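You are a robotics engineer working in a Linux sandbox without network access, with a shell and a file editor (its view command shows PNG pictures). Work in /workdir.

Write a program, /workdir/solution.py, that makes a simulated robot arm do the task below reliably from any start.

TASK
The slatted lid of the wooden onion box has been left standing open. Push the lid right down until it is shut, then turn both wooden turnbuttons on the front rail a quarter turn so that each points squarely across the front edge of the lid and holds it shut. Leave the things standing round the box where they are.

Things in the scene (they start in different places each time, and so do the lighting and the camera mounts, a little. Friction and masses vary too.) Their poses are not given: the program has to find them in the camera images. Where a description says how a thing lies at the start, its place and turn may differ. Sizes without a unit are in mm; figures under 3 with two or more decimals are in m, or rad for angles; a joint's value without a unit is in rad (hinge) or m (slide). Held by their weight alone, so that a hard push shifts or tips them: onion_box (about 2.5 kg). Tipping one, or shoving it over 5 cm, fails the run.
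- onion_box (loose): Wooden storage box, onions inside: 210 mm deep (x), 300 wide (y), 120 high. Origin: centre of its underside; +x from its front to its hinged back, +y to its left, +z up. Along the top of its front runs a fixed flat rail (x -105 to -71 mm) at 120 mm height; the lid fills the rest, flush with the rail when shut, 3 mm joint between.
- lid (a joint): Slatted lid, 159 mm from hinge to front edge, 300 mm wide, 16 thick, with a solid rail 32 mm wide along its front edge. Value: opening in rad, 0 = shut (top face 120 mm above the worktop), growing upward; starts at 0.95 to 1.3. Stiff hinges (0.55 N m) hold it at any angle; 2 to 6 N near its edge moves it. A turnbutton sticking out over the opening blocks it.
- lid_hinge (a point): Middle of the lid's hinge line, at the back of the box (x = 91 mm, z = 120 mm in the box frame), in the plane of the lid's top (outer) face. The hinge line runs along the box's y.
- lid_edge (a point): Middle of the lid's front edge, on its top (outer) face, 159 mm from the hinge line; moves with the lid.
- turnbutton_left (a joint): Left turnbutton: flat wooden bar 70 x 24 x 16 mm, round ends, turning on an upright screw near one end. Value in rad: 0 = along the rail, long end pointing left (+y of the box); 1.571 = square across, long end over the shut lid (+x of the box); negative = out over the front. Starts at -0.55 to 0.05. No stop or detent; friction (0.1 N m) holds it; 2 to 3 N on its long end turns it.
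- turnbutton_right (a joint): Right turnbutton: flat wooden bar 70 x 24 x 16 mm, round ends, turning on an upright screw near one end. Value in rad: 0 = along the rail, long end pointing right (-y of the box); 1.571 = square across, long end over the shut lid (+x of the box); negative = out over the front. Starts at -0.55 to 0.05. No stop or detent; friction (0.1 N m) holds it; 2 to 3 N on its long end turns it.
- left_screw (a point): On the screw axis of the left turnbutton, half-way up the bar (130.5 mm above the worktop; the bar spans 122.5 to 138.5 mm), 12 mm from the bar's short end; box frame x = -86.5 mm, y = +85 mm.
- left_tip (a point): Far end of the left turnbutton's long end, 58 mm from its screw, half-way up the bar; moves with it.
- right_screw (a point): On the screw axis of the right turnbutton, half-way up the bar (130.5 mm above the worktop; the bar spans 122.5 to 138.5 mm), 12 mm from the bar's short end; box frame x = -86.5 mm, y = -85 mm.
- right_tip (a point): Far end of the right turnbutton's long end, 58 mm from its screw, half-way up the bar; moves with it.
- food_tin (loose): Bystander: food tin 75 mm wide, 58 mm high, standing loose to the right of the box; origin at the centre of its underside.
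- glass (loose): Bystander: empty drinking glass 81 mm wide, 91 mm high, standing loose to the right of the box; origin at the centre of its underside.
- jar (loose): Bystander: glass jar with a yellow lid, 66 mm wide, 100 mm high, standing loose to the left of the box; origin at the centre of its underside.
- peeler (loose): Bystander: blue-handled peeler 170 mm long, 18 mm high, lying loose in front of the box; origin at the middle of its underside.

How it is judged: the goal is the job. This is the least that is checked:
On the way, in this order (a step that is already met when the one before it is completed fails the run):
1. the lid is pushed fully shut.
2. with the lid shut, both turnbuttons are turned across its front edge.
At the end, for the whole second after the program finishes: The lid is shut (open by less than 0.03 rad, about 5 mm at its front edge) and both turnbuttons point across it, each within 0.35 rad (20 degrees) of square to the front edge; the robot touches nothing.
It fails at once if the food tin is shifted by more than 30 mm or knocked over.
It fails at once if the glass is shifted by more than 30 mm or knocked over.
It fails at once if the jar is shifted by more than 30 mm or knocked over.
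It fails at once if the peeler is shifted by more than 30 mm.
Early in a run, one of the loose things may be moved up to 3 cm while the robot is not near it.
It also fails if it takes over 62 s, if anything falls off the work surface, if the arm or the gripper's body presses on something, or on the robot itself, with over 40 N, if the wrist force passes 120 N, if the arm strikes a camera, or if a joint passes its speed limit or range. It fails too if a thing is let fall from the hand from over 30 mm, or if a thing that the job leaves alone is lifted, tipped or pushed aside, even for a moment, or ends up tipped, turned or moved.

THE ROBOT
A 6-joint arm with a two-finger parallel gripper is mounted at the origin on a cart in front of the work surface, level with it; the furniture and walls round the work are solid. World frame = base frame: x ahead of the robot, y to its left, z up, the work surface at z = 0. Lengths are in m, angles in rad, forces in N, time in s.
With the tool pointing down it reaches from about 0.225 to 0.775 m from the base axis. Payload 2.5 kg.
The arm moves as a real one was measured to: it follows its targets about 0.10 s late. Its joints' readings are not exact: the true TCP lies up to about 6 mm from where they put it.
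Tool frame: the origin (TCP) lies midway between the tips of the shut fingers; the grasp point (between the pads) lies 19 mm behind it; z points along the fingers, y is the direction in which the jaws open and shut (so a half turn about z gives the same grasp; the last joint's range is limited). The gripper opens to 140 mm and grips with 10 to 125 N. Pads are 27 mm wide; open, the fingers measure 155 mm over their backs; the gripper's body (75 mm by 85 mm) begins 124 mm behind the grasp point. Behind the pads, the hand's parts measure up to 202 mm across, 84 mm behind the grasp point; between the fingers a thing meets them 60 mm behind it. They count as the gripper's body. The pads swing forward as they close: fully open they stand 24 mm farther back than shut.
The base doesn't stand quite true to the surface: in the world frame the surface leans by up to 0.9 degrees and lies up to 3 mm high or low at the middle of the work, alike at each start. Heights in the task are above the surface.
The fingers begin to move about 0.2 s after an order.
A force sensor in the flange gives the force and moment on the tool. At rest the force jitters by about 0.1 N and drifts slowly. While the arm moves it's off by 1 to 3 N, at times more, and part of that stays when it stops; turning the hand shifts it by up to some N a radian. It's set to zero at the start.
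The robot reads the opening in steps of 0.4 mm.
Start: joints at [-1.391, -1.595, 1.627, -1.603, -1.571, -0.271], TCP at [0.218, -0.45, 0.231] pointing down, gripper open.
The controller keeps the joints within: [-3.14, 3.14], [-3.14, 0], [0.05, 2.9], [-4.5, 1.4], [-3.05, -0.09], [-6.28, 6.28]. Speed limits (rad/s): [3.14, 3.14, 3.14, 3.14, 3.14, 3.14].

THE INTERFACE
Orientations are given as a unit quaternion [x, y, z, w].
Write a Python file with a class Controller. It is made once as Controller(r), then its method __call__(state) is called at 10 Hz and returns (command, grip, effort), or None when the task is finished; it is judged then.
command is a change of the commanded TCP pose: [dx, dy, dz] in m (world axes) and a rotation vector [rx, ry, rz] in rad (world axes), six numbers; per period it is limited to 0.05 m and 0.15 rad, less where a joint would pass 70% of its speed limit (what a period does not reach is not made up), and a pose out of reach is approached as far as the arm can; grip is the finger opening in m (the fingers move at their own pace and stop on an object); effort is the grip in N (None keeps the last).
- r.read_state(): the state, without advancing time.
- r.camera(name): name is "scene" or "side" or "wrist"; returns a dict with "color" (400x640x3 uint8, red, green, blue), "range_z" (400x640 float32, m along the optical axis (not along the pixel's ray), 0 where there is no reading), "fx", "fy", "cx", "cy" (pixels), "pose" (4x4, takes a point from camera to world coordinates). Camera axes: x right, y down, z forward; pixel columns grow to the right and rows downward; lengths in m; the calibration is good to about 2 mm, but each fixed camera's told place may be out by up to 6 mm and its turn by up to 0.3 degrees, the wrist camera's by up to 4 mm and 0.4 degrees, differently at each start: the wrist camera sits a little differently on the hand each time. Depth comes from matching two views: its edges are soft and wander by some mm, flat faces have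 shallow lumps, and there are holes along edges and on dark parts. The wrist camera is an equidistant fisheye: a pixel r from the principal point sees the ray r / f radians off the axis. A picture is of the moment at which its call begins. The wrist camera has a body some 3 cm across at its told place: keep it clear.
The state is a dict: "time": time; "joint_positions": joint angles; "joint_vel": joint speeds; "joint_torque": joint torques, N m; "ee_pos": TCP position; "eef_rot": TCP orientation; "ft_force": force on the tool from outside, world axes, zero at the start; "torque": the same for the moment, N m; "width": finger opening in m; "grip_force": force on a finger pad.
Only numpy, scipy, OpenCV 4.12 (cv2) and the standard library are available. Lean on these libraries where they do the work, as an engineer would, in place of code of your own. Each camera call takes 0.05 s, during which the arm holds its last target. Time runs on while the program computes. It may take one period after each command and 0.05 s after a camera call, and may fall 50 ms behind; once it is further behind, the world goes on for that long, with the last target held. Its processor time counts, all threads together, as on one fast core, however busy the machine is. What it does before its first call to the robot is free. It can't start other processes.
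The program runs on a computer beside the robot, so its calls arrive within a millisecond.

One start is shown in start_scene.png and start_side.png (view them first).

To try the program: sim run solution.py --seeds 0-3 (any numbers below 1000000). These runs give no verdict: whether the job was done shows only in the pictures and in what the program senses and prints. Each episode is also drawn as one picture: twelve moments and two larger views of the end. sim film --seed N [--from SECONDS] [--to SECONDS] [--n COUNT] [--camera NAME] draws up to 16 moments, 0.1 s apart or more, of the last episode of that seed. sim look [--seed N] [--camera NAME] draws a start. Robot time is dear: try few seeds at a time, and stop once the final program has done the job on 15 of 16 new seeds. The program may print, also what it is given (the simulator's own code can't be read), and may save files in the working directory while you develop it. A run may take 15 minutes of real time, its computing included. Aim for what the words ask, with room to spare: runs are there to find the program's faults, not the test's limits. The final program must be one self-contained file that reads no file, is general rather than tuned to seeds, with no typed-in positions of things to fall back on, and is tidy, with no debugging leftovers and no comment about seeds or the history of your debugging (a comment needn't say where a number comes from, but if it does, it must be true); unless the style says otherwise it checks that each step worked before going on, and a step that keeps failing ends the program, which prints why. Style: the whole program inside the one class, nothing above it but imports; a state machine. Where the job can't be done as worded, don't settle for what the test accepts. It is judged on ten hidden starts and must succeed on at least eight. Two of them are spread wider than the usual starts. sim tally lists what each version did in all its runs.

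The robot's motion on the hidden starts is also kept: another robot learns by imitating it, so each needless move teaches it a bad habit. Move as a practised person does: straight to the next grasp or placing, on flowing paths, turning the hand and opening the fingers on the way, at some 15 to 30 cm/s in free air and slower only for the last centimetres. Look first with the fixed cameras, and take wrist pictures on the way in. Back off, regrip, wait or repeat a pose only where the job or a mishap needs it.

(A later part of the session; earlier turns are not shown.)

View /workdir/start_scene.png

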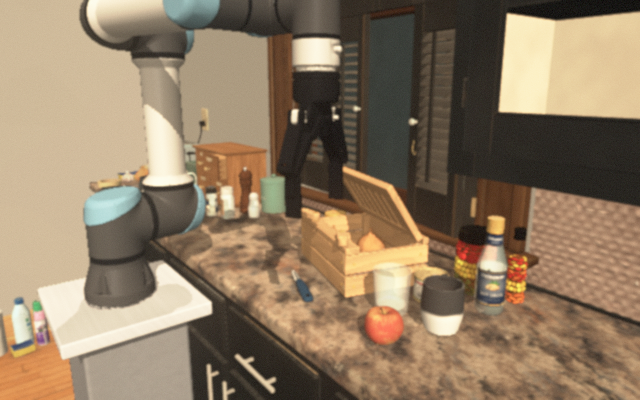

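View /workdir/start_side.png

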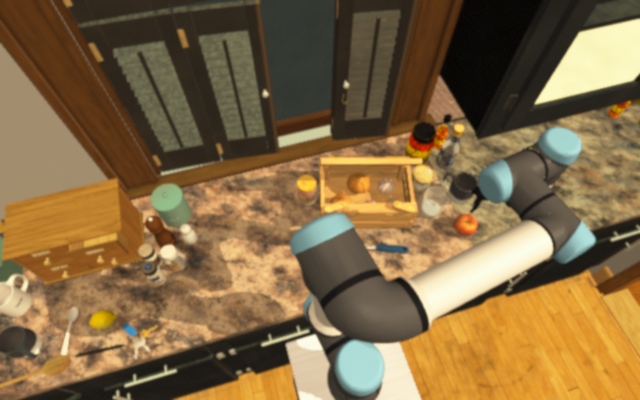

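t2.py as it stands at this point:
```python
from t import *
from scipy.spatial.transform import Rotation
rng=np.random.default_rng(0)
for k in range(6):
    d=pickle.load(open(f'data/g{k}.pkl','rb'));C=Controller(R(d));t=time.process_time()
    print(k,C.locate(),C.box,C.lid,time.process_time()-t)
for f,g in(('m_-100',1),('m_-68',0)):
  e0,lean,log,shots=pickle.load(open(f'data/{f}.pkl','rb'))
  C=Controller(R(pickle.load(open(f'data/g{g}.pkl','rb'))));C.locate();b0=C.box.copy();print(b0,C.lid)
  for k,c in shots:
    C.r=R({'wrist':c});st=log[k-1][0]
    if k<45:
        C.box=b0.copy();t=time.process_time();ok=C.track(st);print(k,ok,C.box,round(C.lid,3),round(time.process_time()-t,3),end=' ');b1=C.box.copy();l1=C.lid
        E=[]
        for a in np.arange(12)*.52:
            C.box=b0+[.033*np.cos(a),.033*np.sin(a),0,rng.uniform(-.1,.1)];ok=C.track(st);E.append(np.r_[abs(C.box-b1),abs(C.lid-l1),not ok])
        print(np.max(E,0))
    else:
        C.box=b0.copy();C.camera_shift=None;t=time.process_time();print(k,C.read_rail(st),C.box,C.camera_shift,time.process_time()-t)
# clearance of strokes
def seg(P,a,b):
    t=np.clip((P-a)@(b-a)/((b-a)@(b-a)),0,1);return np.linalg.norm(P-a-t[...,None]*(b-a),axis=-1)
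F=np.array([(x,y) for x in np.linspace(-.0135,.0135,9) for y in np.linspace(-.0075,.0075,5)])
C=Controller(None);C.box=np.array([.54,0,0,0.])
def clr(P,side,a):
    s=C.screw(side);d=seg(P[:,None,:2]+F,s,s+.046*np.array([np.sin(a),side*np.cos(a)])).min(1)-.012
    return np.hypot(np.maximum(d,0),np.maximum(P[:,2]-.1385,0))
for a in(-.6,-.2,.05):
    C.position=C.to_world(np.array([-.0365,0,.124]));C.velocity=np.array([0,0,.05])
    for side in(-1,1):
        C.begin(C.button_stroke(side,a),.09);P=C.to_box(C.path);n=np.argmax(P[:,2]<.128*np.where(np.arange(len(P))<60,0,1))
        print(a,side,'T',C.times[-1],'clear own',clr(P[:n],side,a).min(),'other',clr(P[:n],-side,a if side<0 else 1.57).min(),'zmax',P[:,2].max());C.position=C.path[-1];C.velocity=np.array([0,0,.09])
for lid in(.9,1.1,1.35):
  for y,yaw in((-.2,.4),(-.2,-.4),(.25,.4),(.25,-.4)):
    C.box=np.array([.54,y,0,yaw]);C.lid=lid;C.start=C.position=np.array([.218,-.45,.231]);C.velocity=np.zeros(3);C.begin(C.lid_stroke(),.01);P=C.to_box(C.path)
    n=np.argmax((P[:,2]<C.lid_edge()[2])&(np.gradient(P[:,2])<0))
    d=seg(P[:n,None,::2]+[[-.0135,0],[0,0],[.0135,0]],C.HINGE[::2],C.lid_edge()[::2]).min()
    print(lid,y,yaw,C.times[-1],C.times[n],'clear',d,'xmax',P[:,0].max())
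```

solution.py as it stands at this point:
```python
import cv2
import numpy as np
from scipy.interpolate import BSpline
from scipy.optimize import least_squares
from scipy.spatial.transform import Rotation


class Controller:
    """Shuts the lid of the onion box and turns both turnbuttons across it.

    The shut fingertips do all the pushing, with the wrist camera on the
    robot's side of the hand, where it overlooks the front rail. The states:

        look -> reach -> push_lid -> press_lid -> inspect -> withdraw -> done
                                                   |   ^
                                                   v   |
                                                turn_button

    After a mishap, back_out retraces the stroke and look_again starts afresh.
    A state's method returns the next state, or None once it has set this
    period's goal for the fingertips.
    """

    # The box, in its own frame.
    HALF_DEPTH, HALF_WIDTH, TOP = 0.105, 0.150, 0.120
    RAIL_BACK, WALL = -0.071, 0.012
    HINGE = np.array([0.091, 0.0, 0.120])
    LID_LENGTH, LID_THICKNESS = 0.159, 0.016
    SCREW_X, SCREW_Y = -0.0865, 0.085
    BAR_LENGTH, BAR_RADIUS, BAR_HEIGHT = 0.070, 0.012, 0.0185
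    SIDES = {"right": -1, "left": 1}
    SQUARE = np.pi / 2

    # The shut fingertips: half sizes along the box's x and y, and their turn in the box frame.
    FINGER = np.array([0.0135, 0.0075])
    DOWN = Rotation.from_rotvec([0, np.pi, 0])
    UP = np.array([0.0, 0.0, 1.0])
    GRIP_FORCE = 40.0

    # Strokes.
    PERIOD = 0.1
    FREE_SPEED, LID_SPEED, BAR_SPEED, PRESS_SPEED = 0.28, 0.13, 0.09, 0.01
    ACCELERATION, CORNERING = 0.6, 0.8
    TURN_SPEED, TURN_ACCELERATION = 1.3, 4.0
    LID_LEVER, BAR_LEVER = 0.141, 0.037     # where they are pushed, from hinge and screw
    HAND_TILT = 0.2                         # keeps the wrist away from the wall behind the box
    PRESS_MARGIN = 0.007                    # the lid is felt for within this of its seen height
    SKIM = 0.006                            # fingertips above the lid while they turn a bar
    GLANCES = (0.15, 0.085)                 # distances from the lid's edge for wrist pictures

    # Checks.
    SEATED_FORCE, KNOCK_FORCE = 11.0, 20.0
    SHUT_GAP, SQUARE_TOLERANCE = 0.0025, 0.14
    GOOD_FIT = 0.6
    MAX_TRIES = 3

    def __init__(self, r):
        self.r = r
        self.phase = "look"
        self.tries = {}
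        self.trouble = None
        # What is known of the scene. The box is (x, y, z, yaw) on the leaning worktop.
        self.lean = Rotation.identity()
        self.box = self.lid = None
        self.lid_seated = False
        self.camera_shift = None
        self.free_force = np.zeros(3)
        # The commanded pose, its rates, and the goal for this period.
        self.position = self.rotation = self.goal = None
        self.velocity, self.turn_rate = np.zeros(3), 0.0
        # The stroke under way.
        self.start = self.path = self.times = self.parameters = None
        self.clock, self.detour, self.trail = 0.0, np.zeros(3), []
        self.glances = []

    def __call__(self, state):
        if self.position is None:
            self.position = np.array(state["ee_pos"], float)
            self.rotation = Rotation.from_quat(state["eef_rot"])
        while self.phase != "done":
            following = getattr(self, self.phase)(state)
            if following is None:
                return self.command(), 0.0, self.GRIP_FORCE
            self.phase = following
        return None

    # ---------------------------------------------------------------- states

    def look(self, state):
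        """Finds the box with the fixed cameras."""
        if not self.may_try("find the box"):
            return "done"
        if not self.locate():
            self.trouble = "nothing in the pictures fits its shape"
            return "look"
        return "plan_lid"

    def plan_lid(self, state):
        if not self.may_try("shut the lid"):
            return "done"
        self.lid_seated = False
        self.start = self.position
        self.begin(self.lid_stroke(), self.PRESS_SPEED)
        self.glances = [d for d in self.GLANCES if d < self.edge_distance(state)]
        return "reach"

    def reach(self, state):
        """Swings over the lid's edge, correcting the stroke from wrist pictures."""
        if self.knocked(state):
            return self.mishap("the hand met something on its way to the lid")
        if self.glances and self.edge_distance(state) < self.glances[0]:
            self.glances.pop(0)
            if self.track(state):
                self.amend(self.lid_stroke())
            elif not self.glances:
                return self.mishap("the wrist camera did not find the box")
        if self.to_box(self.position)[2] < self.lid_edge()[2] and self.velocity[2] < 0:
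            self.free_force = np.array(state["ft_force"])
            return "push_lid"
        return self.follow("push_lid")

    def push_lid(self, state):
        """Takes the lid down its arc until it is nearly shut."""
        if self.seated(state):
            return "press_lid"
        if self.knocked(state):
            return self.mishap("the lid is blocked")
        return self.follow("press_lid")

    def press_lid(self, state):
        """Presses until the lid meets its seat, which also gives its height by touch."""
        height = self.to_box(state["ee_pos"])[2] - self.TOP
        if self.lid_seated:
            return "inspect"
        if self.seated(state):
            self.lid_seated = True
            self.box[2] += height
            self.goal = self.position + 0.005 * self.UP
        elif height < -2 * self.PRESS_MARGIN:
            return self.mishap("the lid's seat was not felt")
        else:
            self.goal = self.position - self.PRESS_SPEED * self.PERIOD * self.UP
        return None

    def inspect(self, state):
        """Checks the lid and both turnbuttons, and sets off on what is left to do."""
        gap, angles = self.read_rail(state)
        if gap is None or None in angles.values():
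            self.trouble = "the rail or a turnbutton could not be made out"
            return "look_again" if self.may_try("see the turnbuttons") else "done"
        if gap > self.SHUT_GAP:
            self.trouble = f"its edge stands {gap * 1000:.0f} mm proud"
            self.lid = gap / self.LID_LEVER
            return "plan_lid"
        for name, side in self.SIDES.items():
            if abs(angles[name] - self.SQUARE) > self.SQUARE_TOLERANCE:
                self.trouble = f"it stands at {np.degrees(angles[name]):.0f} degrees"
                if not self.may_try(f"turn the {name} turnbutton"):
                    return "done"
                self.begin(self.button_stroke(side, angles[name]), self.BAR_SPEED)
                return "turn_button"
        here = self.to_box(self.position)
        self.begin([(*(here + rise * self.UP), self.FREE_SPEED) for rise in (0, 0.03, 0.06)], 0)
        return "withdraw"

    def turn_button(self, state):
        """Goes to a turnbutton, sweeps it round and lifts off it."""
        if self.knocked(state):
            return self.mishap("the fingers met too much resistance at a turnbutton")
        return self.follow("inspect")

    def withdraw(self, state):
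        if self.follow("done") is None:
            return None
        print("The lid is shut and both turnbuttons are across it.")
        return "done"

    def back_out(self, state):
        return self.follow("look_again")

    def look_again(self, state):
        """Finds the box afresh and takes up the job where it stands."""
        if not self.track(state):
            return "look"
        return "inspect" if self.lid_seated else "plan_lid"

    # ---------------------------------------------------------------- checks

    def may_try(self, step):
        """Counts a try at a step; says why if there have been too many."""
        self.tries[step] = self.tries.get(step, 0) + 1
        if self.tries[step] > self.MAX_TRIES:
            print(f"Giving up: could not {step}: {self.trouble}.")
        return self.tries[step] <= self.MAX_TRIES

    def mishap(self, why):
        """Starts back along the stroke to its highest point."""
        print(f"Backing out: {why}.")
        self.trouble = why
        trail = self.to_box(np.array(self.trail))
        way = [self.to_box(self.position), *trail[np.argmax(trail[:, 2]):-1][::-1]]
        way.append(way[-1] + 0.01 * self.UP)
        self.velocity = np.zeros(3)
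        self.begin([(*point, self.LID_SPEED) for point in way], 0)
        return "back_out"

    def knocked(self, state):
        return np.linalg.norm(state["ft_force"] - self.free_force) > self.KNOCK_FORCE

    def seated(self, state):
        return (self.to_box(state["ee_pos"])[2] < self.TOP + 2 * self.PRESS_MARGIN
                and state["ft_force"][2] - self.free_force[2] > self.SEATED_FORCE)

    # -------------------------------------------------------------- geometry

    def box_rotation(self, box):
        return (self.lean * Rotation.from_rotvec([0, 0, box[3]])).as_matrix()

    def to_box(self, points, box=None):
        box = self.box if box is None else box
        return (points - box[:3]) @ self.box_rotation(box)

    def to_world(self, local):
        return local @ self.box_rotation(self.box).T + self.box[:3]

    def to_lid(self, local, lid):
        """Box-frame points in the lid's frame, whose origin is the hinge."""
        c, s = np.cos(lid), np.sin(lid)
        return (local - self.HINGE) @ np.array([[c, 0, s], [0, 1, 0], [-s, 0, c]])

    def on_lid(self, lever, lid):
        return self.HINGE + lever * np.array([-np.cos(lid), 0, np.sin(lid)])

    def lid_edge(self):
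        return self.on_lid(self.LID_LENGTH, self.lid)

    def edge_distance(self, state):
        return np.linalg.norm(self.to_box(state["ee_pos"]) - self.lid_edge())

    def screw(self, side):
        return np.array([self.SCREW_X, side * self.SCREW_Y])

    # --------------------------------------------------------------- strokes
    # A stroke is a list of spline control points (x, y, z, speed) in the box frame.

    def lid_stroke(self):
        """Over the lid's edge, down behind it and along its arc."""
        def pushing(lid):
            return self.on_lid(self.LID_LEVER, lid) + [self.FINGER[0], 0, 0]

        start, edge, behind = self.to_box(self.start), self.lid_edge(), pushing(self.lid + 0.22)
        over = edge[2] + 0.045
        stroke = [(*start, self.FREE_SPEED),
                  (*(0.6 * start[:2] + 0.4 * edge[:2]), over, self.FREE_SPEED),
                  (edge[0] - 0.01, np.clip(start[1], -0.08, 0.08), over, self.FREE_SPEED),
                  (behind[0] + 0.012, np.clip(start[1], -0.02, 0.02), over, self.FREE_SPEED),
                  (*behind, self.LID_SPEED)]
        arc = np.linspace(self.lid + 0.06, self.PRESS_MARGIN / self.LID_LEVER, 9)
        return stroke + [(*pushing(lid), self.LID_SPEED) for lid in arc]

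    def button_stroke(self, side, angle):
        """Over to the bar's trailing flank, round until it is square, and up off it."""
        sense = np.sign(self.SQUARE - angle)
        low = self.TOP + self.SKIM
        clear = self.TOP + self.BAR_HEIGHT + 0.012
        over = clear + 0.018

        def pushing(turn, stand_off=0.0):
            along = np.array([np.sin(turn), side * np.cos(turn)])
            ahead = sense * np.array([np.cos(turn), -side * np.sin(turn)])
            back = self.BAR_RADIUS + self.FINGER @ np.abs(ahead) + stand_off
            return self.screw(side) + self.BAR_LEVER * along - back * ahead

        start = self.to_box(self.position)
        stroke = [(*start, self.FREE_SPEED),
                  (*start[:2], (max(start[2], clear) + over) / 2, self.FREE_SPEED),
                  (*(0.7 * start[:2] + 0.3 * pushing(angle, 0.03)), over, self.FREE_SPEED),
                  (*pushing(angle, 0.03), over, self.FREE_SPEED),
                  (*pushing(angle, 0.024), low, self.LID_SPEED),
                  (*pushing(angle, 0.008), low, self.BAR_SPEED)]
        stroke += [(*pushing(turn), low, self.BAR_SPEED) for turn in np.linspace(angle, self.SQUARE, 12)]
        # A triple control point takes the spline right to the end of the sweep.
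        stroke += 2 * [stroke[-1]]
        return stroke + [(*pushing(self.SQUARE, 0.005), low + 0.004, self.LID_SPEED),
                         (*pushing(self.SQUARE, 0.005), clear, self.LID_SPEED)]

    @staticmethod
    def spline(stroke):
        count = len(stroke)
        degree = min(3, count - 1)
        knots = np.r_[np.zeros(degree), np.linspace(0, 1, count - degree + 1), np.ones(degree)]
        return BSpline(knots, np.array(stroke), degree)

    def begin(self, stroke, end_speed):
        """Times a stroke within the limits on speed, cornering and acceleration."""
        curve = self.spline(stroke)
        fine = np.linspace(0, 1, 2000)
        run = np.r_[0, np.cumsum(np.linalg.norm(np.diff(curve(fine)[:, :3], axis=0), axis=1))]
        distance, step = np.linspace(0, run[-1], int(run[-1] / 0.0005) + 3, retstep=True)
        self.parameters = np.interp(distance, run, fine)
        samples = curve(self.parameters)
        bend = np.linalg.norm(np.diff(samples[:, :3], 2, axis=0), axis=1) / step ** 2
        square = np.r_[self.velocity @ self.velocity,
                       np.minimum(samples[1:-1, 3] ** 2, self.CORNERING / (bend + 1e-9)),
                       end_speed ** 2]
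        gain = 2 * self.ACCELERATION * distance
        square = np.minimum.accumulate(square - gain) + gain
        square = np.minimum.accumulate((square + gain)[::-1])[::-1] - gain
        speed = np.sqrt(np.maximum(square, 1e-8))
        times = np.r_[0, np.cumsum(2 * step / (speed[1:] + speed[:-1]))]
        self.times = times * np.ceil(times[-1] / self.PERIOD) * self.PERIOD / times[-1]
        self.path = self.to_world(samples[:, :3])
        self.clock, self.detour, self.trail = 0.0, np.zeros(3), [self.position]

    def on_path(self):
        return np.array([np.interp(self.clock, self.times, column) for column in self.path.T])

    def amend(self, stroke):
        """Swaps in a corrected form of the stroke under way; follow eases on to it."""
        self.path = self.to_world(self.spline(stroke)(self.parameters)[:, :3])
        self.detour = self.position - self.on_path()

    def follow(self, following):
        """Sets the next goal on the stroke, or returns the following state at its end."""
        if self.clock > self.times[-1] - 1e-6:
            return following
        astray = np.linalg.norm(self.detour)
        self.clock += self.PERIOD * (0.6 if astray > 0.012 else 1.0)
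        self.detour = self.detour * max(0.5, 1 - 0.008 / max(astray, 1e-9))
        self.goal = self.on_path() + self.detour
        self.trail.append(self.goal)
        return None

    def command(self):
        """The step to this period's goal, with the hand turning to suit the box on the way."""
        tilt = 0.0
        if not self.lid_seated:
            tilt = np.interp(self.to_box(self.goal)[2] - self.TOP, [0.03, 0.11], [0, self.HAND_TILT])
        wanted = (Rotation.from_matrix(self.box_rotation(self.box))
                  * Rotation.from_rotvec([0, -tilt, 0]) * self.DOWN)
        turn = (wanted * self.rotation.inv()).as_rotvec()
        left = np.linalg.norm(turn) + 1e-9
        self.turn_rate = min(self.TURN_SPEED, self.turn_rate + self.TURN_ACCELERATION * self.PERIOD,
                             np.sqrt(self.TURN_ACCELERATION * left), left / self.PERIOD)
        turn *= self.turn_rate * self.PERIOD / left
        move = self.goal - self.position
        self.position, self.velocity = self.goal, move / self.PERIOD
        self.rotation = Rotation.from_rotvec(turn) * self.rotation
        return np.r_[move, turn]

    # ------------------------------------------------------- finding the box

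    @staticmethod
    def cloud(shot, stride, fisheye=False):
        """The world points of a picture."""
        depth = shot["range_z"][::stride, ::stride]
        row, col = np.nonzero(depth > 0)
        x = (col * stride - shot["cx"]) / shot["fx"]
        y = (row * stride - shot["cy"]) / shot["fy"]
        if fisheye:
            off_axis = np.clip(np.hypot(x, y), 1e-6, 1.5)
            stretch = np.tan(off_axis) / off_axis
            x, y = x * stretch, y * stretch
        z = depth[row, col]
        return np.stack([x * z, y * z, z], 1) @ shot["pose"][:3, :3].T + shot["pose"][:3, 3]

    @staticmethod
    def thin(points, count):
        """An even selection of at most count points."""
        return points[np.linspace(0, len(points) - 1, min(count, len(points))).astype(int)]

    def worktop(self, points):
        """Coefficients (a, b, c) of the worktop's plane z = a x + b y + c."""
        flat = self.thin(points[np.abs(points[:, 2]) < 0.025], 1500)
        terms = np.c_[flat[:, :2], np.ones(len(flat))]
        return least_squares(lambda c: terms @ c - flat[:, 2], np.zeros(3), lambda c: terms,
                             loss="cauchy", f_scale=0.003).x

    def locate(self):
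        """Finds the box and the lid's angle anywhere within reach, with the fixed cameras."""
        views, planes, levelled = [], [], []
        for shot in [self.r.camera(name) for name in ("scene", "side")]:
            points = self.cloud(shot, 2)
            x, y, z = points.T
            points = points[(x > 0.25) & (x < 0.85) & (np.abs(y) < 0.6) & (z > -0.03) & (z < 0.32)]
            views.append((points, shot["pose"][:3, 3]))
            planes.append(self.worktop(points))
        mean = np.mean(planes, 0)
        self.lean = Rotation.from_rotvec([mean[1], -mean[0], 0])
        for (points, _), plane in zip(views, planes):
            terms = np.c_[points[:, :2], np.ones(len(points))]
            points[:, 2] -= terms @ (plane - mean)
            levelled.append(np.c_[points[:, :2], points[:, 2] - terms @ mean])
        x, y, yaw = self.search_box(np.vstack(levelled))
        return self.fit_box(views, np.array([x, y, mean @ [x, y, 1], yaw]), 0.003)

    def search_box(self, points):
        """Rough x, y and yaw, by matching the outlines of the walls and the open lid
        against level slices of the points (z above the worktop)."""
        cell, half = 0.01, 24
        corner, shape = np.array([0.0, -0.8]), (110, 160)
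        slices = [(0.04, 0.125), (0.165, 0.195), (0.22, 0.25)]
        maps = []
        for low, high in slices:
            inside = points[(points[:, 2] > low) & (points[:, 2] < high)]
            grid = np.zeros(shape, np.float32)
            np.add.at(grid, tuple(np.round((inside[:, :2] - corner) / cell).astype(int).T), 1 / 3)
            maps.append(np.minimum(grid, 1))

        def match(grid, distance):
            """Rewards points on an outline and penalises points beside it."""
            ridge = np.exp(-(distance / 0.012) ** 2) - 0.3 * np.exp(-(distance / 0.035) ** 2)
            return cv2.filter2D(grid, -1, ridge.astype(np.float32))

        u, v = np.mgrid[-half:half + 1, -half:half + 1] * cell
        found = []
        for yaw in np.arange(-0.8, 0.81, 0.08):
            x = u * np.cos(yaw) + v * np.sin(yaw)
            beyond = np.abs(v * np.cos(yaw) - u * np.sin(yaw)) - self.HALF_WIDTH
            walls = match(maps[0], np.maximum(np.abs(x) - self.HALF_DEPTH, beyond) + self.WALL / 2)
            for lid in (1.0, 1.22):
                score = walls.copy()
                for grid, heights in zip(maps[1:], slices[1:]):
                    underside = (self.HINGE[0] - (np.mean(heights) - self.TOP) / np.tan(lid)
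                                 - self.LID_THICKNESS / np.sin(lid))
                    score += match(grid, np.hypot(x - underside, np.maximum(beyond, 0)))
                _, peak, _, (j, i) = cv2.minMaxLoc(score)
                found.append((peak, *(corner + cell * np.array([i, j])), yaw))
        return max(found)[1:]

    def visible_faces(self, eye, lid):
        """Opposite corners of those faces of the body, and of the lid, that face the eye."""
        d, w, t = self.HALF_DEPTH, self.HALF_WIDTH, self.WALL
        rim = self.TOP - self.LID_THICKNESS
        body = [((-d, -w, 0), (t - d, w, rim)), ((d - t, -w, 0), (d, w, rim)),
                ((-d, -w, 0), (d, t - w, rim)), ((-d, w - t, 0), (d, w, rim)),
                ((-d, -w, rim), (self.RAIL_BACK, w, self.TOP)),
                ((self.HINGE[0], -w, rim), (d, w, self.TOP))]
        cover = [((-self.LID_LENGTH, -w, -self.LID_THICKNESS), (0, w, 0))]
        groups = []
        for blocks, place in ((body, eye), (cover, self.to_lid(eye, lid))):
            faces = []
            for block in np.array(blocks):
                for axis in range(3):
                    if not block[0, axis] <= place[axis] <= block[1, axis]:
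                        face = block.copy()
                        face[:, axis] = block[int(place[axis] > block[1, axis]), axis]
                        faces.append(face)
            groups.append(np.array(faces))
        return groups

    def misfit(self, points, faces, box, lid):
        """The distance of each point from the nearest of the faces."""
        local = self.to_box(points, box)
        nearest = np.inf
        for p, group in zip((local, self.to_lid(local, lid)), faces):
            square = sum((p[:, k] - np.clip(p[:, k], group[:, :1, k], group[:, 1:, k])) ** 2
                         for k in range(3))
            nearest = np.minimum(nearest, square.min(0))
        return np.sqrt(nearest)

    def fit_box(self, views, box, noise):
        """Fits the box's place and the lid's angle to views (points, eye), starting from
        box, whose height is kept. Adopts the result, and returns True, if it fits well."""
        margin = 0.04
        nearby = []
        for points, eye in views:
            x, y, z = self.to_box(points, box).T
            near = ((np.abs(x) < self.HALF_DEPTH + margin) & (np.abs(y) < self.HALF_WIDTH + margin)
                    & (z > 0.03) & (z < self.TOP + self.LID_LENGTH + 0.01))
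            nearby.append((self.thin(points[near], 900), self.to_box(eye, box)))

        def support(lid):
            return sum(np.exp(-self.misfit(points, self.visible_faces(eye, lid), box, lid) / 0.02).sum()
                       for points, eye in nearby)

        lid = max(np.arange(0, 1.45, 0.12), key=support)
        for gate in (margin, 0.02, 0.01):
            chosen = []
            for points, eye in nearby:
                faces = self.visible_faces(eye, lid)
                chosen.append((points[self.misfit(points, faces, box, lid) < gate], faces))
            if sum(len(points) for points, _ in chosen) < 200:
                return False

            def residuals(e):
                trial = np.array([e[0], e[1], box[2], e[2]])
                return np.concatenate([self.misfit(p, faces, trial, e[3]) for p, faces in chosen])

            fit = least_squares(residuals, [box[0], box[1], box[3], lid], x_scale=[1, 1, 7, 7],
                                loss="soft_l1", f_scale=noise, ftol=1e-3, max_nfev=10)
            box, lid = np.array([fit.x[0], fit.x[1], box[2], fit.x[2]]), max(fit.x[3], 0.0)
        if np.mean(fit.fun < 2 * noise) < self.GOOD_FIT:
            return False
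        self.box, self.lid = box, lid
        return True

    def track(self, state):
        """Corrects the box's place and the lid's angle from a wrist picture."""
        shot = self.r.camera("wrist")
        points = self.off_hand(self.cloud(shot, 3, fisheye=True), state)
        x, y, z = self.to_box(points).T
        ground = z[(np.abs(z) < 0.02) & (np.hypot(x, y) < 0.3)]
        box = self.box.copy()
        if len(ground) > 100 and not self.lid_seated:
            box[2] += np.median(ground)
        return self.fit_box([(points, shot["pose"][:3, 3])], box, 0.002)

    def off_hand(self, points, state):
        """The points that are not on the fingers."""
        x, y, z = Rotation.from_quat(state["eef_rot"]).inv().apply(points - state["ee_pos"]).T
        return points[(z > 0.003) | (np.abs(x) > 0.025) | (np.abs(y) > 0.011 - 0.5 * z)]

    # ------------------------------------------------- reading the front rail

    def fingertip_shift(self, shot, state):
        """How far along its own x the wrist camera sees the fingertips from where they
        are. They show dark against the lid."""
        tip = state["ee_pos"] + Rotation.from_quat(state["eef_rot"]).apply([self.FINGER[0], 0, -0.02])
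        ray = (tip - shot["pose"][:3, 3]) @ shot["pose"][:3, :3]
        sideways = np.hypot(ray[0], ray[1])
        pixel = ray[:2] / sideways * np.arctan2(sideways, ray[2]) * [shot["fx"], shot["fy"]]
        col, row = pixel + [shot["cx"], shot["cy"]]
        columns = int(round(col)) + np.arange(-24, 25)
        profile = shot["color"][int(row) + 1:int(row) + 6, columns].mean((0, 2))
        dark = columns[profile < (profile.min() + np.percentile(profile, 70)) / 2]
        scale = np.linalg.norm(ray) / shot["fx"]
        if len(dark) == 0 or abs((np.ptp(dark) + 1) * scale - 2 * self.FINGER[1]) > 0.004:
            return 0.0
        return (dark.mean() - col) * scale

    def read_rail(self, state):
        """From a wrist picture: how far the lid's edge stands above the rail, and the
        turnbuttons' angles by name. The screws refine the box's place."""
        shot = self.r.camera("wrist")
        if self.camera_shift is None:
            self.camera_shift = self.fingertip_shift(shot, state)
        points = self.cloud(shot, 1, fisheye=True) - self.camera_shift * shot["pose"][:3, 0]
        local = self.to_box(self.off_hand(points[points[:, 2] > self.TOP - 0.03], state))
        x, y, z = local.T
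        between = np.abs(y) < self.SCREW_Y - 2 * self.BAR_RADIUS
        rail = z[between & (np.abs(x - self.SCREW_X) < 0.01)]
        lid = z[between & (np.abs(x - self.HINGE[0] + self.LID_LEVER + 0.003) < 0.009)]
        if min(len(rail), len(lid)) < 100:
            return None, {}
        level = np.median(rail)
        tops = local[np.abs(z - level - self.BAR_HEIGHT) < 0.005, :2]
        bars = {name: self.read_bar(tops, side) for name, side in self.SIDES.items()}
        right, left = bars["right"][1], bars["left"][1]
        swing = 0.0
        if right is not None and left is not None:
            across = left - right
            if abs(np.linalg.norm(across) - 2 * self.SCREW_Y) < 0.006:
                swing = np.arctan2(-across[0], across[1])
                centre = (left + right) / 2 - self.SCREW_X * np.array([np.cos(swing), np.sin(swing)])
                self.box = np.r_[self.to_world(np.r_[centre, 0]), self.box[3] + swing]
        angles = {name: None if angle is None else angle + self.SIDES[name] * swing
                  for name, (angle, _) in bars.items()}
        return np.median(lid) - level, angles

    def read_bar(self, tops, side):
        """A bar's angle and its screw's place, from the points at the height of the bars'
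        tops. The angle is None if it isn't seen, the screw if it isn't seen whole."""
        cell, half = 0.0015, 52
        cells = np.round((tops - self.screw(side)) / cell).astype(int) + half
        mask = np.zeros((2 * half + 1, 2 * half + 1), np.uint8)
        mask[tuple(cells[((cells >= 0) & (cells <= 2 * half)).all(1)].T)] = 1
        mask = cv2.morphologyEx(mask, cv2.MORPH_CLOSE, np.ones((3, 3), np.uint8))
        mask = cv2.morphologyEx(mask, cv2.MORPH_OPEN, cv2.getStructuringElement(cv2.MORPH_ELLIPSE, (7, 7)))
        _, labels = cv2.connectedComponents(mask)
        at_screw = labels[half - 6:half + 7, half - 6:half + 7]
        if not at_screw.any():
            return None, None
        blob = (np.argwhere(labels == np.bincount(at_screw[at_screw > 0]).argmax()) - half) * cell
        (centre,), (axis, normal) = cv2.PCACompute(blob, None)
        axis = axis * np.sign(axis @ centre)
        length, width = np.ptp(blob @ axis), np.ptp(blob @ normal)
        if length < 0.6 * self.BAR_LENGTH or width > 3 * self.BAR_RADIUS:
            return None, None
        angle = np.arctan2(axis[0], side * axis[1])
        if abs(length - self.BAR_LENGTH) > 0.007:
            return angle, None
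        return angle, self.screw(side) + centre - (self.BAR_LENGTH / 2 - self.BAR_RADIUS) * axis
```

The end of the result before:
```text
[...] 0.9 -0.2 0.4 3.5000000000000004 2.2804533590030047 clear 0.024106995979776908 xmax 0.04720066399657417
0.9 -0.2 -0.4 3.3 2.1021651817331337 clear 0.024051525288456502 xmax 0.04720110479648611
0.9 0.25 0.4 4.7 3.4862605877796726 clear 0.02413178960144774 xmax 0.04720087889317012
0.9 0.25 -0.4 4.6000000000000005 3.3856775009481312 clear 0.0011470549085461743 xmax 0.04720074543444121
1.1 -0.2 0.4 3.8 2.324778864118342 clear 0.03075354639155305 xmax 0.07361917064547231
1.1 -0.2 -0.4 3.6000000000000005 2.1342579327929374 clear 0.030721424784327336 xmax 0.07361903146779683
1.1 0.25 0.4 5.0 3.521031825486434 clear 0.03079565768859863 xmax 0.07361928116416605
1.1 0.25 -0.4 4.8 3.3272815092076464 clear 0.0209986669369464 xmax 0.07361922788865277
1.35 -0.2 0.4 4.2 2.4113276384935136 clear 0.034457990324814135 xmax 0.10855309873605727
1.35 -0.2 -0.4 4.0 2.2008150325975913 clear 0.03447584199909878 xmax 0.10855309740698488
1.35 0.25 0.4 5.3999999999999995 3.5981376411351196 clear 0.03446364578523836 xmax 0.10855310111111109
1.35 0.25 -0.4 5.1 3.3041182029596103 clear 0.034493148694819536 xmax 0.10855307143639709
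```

```bash
cd /workdir; python3 - <<'E'
s=open('solution.py').read()
def rep(a,b):
    global s
    assert s.count(a)==1,a
    s=s.replace(a,b)
rep('''    def fit_box(self, views, box, noise):
        """Fits the box's place and the lid's angle to views (points, eye), starting from
        box, whose height is kept. Adopts the result, and returns True, if it fits well."""''','''    def fit_box(self, views, box, noise, known_lid=None):
        """Fits the box's place, and the lid's angle unless it is known, to views (points, eye).
        Starts from box and keeps its height. Adopts a good fit and returns whether it did."""''')
rep('''        lid = max(np.arange(0, 1.45, 0.12), key=support)
        for gate''','''        def unpack(values):
            x, y, yaw = values[:3]
            return np.array([x, y, box[2], yaw]), values[3] if known_lid is None else known_lid

        lid = max(np.arange(0, 1.45, 0.12), key=support) if known_lid is None else known_lid
        unknowns = 4 if known_lid is None else 3
        for gate''')
a=s.index("\n            def residuals(e):");b=s.index("        self.box, self.lid = box, lid")
s=s[:a]+'''            fit = least_squares(
                lambda values: np.concatenate([self.misfit(*view, *unpack(values)) for view in chosen]),
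                [box[0], box[1], box[3], lid][:unknowns], x_scale=[1, 1, 7, 7][:unknowns],
                loss="soft_l1", f_scale=noise, ftol=1e-3, max_nfev=10)
            box, lid = unpack(fit.x)
        fitting = fit.fun < 2 * noise
        if fitting.mean() < self.GOOD_FIT:
            return False
        across = self.to_box(np.vstack([points for points, _ in chosen])[fitting], box)[:, 1]
        if np.ptp(np.percentile(across, [2, 98])) < 1.6 * self.HALF_WIDTH:
            return False
'''+s[b:]
rep("self.box, self.lid = box, lid","self.box, self.lid = box, max(lid, 0.0)")
rep('''    def track(self, state):
        """Corrects the box's place and the lid's angle from a wrist picture."""''','''    def track(self, state, known_lid=None):
        """Corrects the box's place, and the lid's angle unless it is known, from a wrist picture."""''')
rep("box, 0.002)","box, 0.002, known_lid)")
rep("            if self.track(state):","            if self.track(state, self.lid):")
rep("self.lid + 0.22","self.lid + 0.19");rep("behind[0] + 0.012","behind[0] + 0.01")
rep("ACCELERATION, CORNERING = 0.6, 0.8","ACCELERATION, CORNERING = 0.8, 1.2")
open('solution.py','w').write(s)
t=open('t2.py').read().replace("C.track(st)","C.track(st,C.lid) if k<26 else 0")
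t=t.replace("    d=seg(P[:n,None,::2]+[[-.0135,0],[0,0],[.0135,0]],C.HINGE[::2],C.lid_edge()[::2]).min()","    d=np.hypot(seg(P[:n,None,::2]+[[-.0135,0],[0,0],[.0135,0]],C.HINGE[::2],C.lid_edge()[::2]).min(1),np.maximum(abs(P[:n,1])-.16,0)).min()")
t=t.replace("C.position=C.path[-1]","Q=np.array([np.interp(np.arange(0,C.times[-1]+.01,.1),C.times,c) for c in P.T]).T;print((np.linalg.norm(np.diff(Q,axis=0),axis=1)*1000).round().astype(int));C.position=C.path[-1]")
open('t2.py','w').write(t)
E
OMP_NUM_THREADS=1 python3 t2.py | grep -v '^[234][0-9] 0'
cat > hook.txt <<'E'


Base = Controller
class Controller(Base):
    def __init__(s, r):
        class W:
            def camera(w, n):
                c = r.camera(n); s.shots.append((n, s.phase, s.st, c, None if s.box is None else s.box.copy())); return c
        s.shots = []; s.log = []; s.last = None
        np.set_printoptions(precision=4, suppress=True, linewidth=200)
        Base.__init__(s, W())
    def track(s, *a):
        ok = Base.track(s, *a); print('  track', round(s.st['time'], 2), ok, s.box, round(s.lid, 3)); return ok
    def locate(s):
        ok = Base.locate(s); s.first = s.box.copy() if ok else np.zeros(4); print('  locate', ok, s.box, s.lid); return ok
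    def read_rail(s, st):
        g, a = Base.read_rail(s, st)
        print('  rail', round(st['time'], 2), g and round(g * 1000, 1), {k: v and round(float(np.degrees(v)), 1) for k, v in a.items()}, s.box, 'shift', round(s.camera_shift * 1000, 1)); return g, a
    def __call__(s, st):
        import pickle
        s.st = st; p = s.position
        out = Base.__call__(s, st)
        s.log.append((s.phase, st, p, s.to_box(st['ee_pos']) if s.box is not None else None))
        if out is None:
            F = {}
            for ph, q, _, _ in s.log: F.setdefault(ph, []).append(np.linalg.norm(q['ft_force'] - s.free_force))
            print('  ', {k: (len(v), round(float(max(v)), 1)) for k, v in F.items()}, 'lost mm', (np.linalg.norm(st['ee_pos'] - s.position) * 1000).round(1), 'rot', (Rotation.from_quat(st['eef_rot']) * s.rotation.inv()).magnitude().round(3))
            name = 'data/r_%d_%d.pkl' % tuple(np.round(s.first[:2] * 1e4)); print('  ', name)
            pickle.dump((s.log, s.shots, s.lean.as_quat(), s.box), open(name, 'wb'))
        return out
E
cat solution.py hook.txt > dev.py; sim run dev.py --seeds 0-2
```

```text
0 True [ 0.545  -0.0683 -0.0013 -0.0918] 1.1703912986554088 0.13671412499999996
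1 True [ 0.5322 -0.1    -0.0036 -0.2582] 0.9678011158199471 0.13306935299999995
2 True [ 0.5301 -0.0979 -0.004   0.0415] 1.2577162304521425 0.13783238600000003
3 True [ 0.5577  0.1098 -0.0007 -0.1439] 1.0843660196577558 0.14049803800000005
4 True [ 0.5045  0.0271 -0.002   0.0815] 0.9694236427131219 0.13456596399999998
5 True [ 0.5495 -0.085  -0.0052 -0.2964] 1.1902822857871898 0.13547559399999987
[ 0.5322 -0.1    -0.0036 -0.2582] 0.9678011158199471
12 True [ 0.5304 -0.0957 -0.0046 -0.2429] 0.968 0.01 [0.023  0.0431 0.001  0.2903 0.     1.    ]
16 True [ 0.5319 -0.0991 -0.0045 -0.2478] 0.968 0.009 [0.0003 0.0003 0.0006 0.005  0.     0.    ]
20 True [ 0.5312 -0.1019 -0.0047 -0.244 ] 0.968 0.01 [0.0002 0.0002 0.0004 0.0017 0.     0.    ]
24 True [ 0.5315 -0.1027 -0.0045 -0.2449] 0.968 0.011 [0.0003 0.0002 0.0004 0.0016 0.     0.    ]
52 (np.float64(-0.0003254108723213245), {'right': np.float64(-0.255951200297967), 'left': np.float64(-0.2830880713949987)}) [ 0.5315 -0.1011 -0.0036 -0.2478] -0.00011673770472590001 0.02667420900000006
56 (np.float64(-0.00034735941123129055), {'right': np.float64(-0.24595192492139106), 'left': np.float64(-0.2955258513894708)}) [ 0.5317 -0.101  -0.0036 -0.2498] -0.0001142817363317534 0.019105043999999793
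[ 0.545  -0.0683 -0.0013 -0.0918] 1.1703912986554088
12 False [ 0.545  -0.0683 -0.0013 -0.0918] 1.17 0.006 [0.033  0.033  0.     0.0971 0.     1.    ]
16 True [ 0.5471 -0.064  -0.003  -0.0772] 1.17 0.009 [0.0002 0.0001 0.0006 0.0013 0.     0.    ]
20 True [ 0.5513 -0.0682 -0.0033 -0.0697] 1.17 0.011 [0.0015 0.0004 0.0006 0.0047 0.     0.    ]
24 True [ 0.5477 -0.0698 -0.0039 -0.0733] 1.17 0.009 [0.0006 0.0003 0.0005 0.0033 0.     0.    ]
64 (np.float64(0.00029007896353980267), {'right': np.float64(-0.4245094887845194), 'left': np.float64(-0.10643117321962808)}) [ 0.5489 -0.0692 -0.0012 -0.0748] 0.0009112843556950447 0.016274432999999977
68 (np.float64(0.00028440189144199324), {'right': np.float64(-0.418794856862258), 'left': np.float64(-0.12333135037498351)}) [ 0.5494 -0.0694 -0.0012 -0.0778] 0.0009210276721289864 0.014418212999999902
72 (np.float64(0.0002593441289240328), {'right': np.float64(-0.43294342757118603), 'left': np.float64(-0.1215765768482314)}) [ 0.5495 -0.0691 -0.0012 -0.0772] 0.000923245812767441 0.015023393999999968
-0.6 -1 T 2.7 clear own 0.018139952198112694 other 0.07366504538024832 zmax 0.16757964853543
[ 9 16 18 24 27 27 25 18 16 14 10  9  9  9  9  9  9  9  9  9  9  9  9  7  3 11 12]
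-0.6 1 T 2.8 clear own 0.018137162392888116 other 0.01298663802970005 zmax 0.16757968241033624
[ 9 17 24 28 28 27 27 27 24 17 15 11  9  9  9  9  9  9  9  9  9  9  9  9  7  3 11 12]
-0.2 -1 T 2.5000000000000004 clear own 0.018199639184318866 other 0.07366504538024832 zmax 0.1675796195538803
[ 9 16 19 25 27 27 27 21 15 15 11  9  9  9  9  9  9  9  9  9  9  7  3 11 12]
-0.2 1 T 2.7 clear own 0.01819510082732677 other 0.01298663802970005 zmax 0.16757969640559378
[ 8 16 24 27 27 27 27 27 26 23 16 14 10  9  9  9  9  9  9  9  9  9  9  7  3 11 12]
0.05 -1 T 2.4000000000000004 clear own 0.018194011175135118 other 0.07366504538024832 zmax 0.16757965687791804
[ 9 16 19 25 27 27 27 22 15 15 11  9  9  9  9  9  9  9  9  9  7  3 11 12]
0.05 1 T 2.6000000000000005 clear own 0.018232800028609157 other 0.01298663802970005 zmax 0.167579697820873
[ 8 16 24 27 27 27 27 27 26 24 18 14 12 10  9  9  9  9  9  9  9  9  7  3 11 12]
0.9 -0.2 0.4 3.3000000000000003 2.11724481197742 clear 0.023012674204497596 xmax 0.04257847417874688
0.9 -0.2 -0.4 3.2 2.003740697871717 clear 0.022972081976657822 xmax 0.04257839929335916
0.9 0.25 0.4 4.5 3.320952955723175 clear 0.023046315516598987 xmax 0.04257848653352303
0.9 0.25 -0.4 4.4 3.2193044285578654 clear 0.023040862709140405 xmax 0.04257848760966577
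1.1 -0.2 0.4 3.6000000000000005 2.1739217927463326 clear 0.027824899791668682 xmax 0.06870099503687355
1.1 -0.2 -0.4 3.5000000000000004 2.040653394534516 clear 0.028187260512741886 xmax 0.06870081956064086
1.1 0.25 0.4 4.800000000000001 3.366089826140959 clear 0.027876757741159566 xmax 0.06870126886442941
1.1 0.25 -0.4 4.6 3.1742695990587344 clear 0.027869989071451908 xmax 0.0687012399103835
1.35 -0.2 0.4 4.1 2.3294281201017593 clear 0.030240242946880973 xmax 0.10348332278237536
1.35 -0.2 -0.4 3.8000000000000007 2.0650767991226964 clear 0.030248523958944114 xmax 0.10348329390012831
1.35 0.25 0.4 5.2 3.452193105442879 clear 0.030252650508243252 xmax 0.10348327730156859
1.35 0.25 -0.4 4.9 3.164852374413374 clear 0.0302871655904997 xmax 0.10348308088866376
seed 0: stopped at 11.27 s: the program stopped with an error, or used up its computing time (11.27 s, 0.12 s of it while the program computed)
  peaks (forces smoothed over 0.04 s; joint_speed as a share of its limit): {'wrist_N': 24.2, 'joint_speed': 0.59}
  printed:
    Traceback (most recent call last):
      File "/workdir/dev.py", line 616, in __call__
        print('  ', {k: (len(v), round(float(max(v)), 1)) for k, v in F.items()}, 'lost mm', (np.linalg.norm(st['ee_pos'] - s.position) * 1000).round(1), 'rot', (Rotation.from_quat(st['eef_rot']) * s.rotation.inv()).magnitude().round(3))
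                                                                                                                                                                 ^^^^^^^^^^^^^^^^^^^^^^^^^^^^^^^^^^^^^^^^^^^^^^^^^^^^^^^^^^^^^^^^^^^^^^^^
    AttributeError: 'float' object has no attribute 'round'
      locate True [ 0.5301 -0.0979 -0.004   0.0415] 1.2577162304521425
      track 1.92 True [ 0.5312 -0.0943 -0.0047  0.0586] 1.258
      track 2.27 True [ 0.531  -0.0965 -0.0043  0.0584] 1.258
      rail 5.52 -0.1 {'right': -10.4, 'left': 0.5} [ 0.5323 -0.0944 -0.0067  0.06  ] shift 1.3
      rail 8.07 -0.1 {'right': 87.5, 'left': 0.0} [ 0.5303 -0.0952 -0.0067  0.0563] shift 1.3
      rail 10.72 -0.1 {'right': 84.5, 'left': 94.8} [ 0.5321 -0.0913 -0.0067  0.0889] shift 1.3
    The lid is shut and both turnbuttons are across it.
seed 1: stopped at 11.67 s: the program stopped with an error, or used up its computing time (11.67 s, 0.12 s of it while the program computed)
  peaks (forces smoothed over 0.04 s; joint_speed as a share of its limit): {'wrist_N': 13.1, 'joint_speed': 0.64}
  printed:
    Traceback (most recent call last):
      File "/workdir/dev.py", line 616, in __call__
        print('  ', {k: (len(v), round(float(max(v)), 1)) for k, v in F.items()}, 'lost mm', (np.linalg.norm(st['ee_pos'] - s.position) * 1000).round(1), 'rot', (Rotation.from_quat(st['eef_rot']) * s.rotation.inv()).magnitude().round(3))
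                                                                                                                                                                 ^^^^^^^^^^^^^^^^^^^^^^^^^^^^^^^^^^^^^^^^^^^^^^^^^^^^^^^^^^^^^^^^^^^^^^^^
    AttributeError: 'float' object has no attribute 'round'
      locate True [ 0.5577  0.1098 -0.0007 -0.1439] 1.0843660196577558
      track 2.42 True [ 0.5563  0.1102 -0.0019 -0.1156] 1.084
      track 2.77 True [ 0.5532  0.1098 -0.0019 -0.1103] 1.084
      rail 5.92 -0.4 {'right': -2.5, 'left': -16.9} [ 0.5586  0.1133 -0.0057 -0.1194] shift -2.5
      rail 8.37 -0.3 {'right': 86.8, 'left': -16.7} [ 0.5563  0.113  -0.0057 -0.1236] shift -2.5
      rail 11.12 -0.4 {'right': 86.7, 'left': 91.8} [ 0.5563  0.113  -0.0057 -0.1236] shift -2.5
    The lid is shut and both turnbuttons are across it.
seed 2: stopped at 11.37 s: the program stopped with an error, or used up its computing time (11.37 s, 0.12 s of it while the program computed)
  peaks (forces smoothed over 0.04 s; joint_speed as a share of its limit): {'wrist_N': 17.87, 'joint_speed': 0.61}
  printed:
    Traceback (most recent call last):
      File "/workdir/dev.py", line 616, in __call__
        print('  ', {k: (len(v), round(float(max(v)), 1)) for k, v in F.items()}, 'lost mm', (np.linalg.norm(st['ee_pos'] - s.position) * 1000).round(1), 'rot', (Rotation.from_quat(st['eef_rot']) * s.rotation.inv()).magnitude().round(3))
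                                                                                                                                                                 ^^^^^^^^^^^^^^^^^^^^^^^^^^^^^^^^^^^^^^^^^^^^^^^^^^^^^^^^^^^^^^^^^^^^^^^^
    AttributeError: 'float' object has no attribute 'round'
      locate True [ 0.545  -0.0683 -0.0013 -0.0918] 1.1703912986554088
      track 1.92 True [ 0.548  -0.0663 -0.003  -0.0744] 1.17
      track 2.27 True [ 0.552  -0.0685 -0.0034 -0.0684] 1.17
      rail 5.42 -0.5 {'right': -24.4, 'left': -6.2} [ 0.5493 -0.0695 -0.0061 -0.0762] shift 0.9
      rail 8.07 -0.3 {'right': 86.5, 'left': -5.9} [ 0.5474 -0.069  -0.0061 -0.0779] shift 0.9
      rail 10.82 -0.5 {'right': 85.7, 'left': 89.9} [ 0.5474 -0.069  -0.0061 -0.0779] shift 0.9
    The lid is shut and both turnbuttons are across it.
seed 0 drawn, picture: /workdir/pics/film_11_0.png
seed 1 drawn, picture: /workdir/pics/film_11_1.png
seed 2 drawn, picture: /workdir/pics/film_11_2.png
3 run
```

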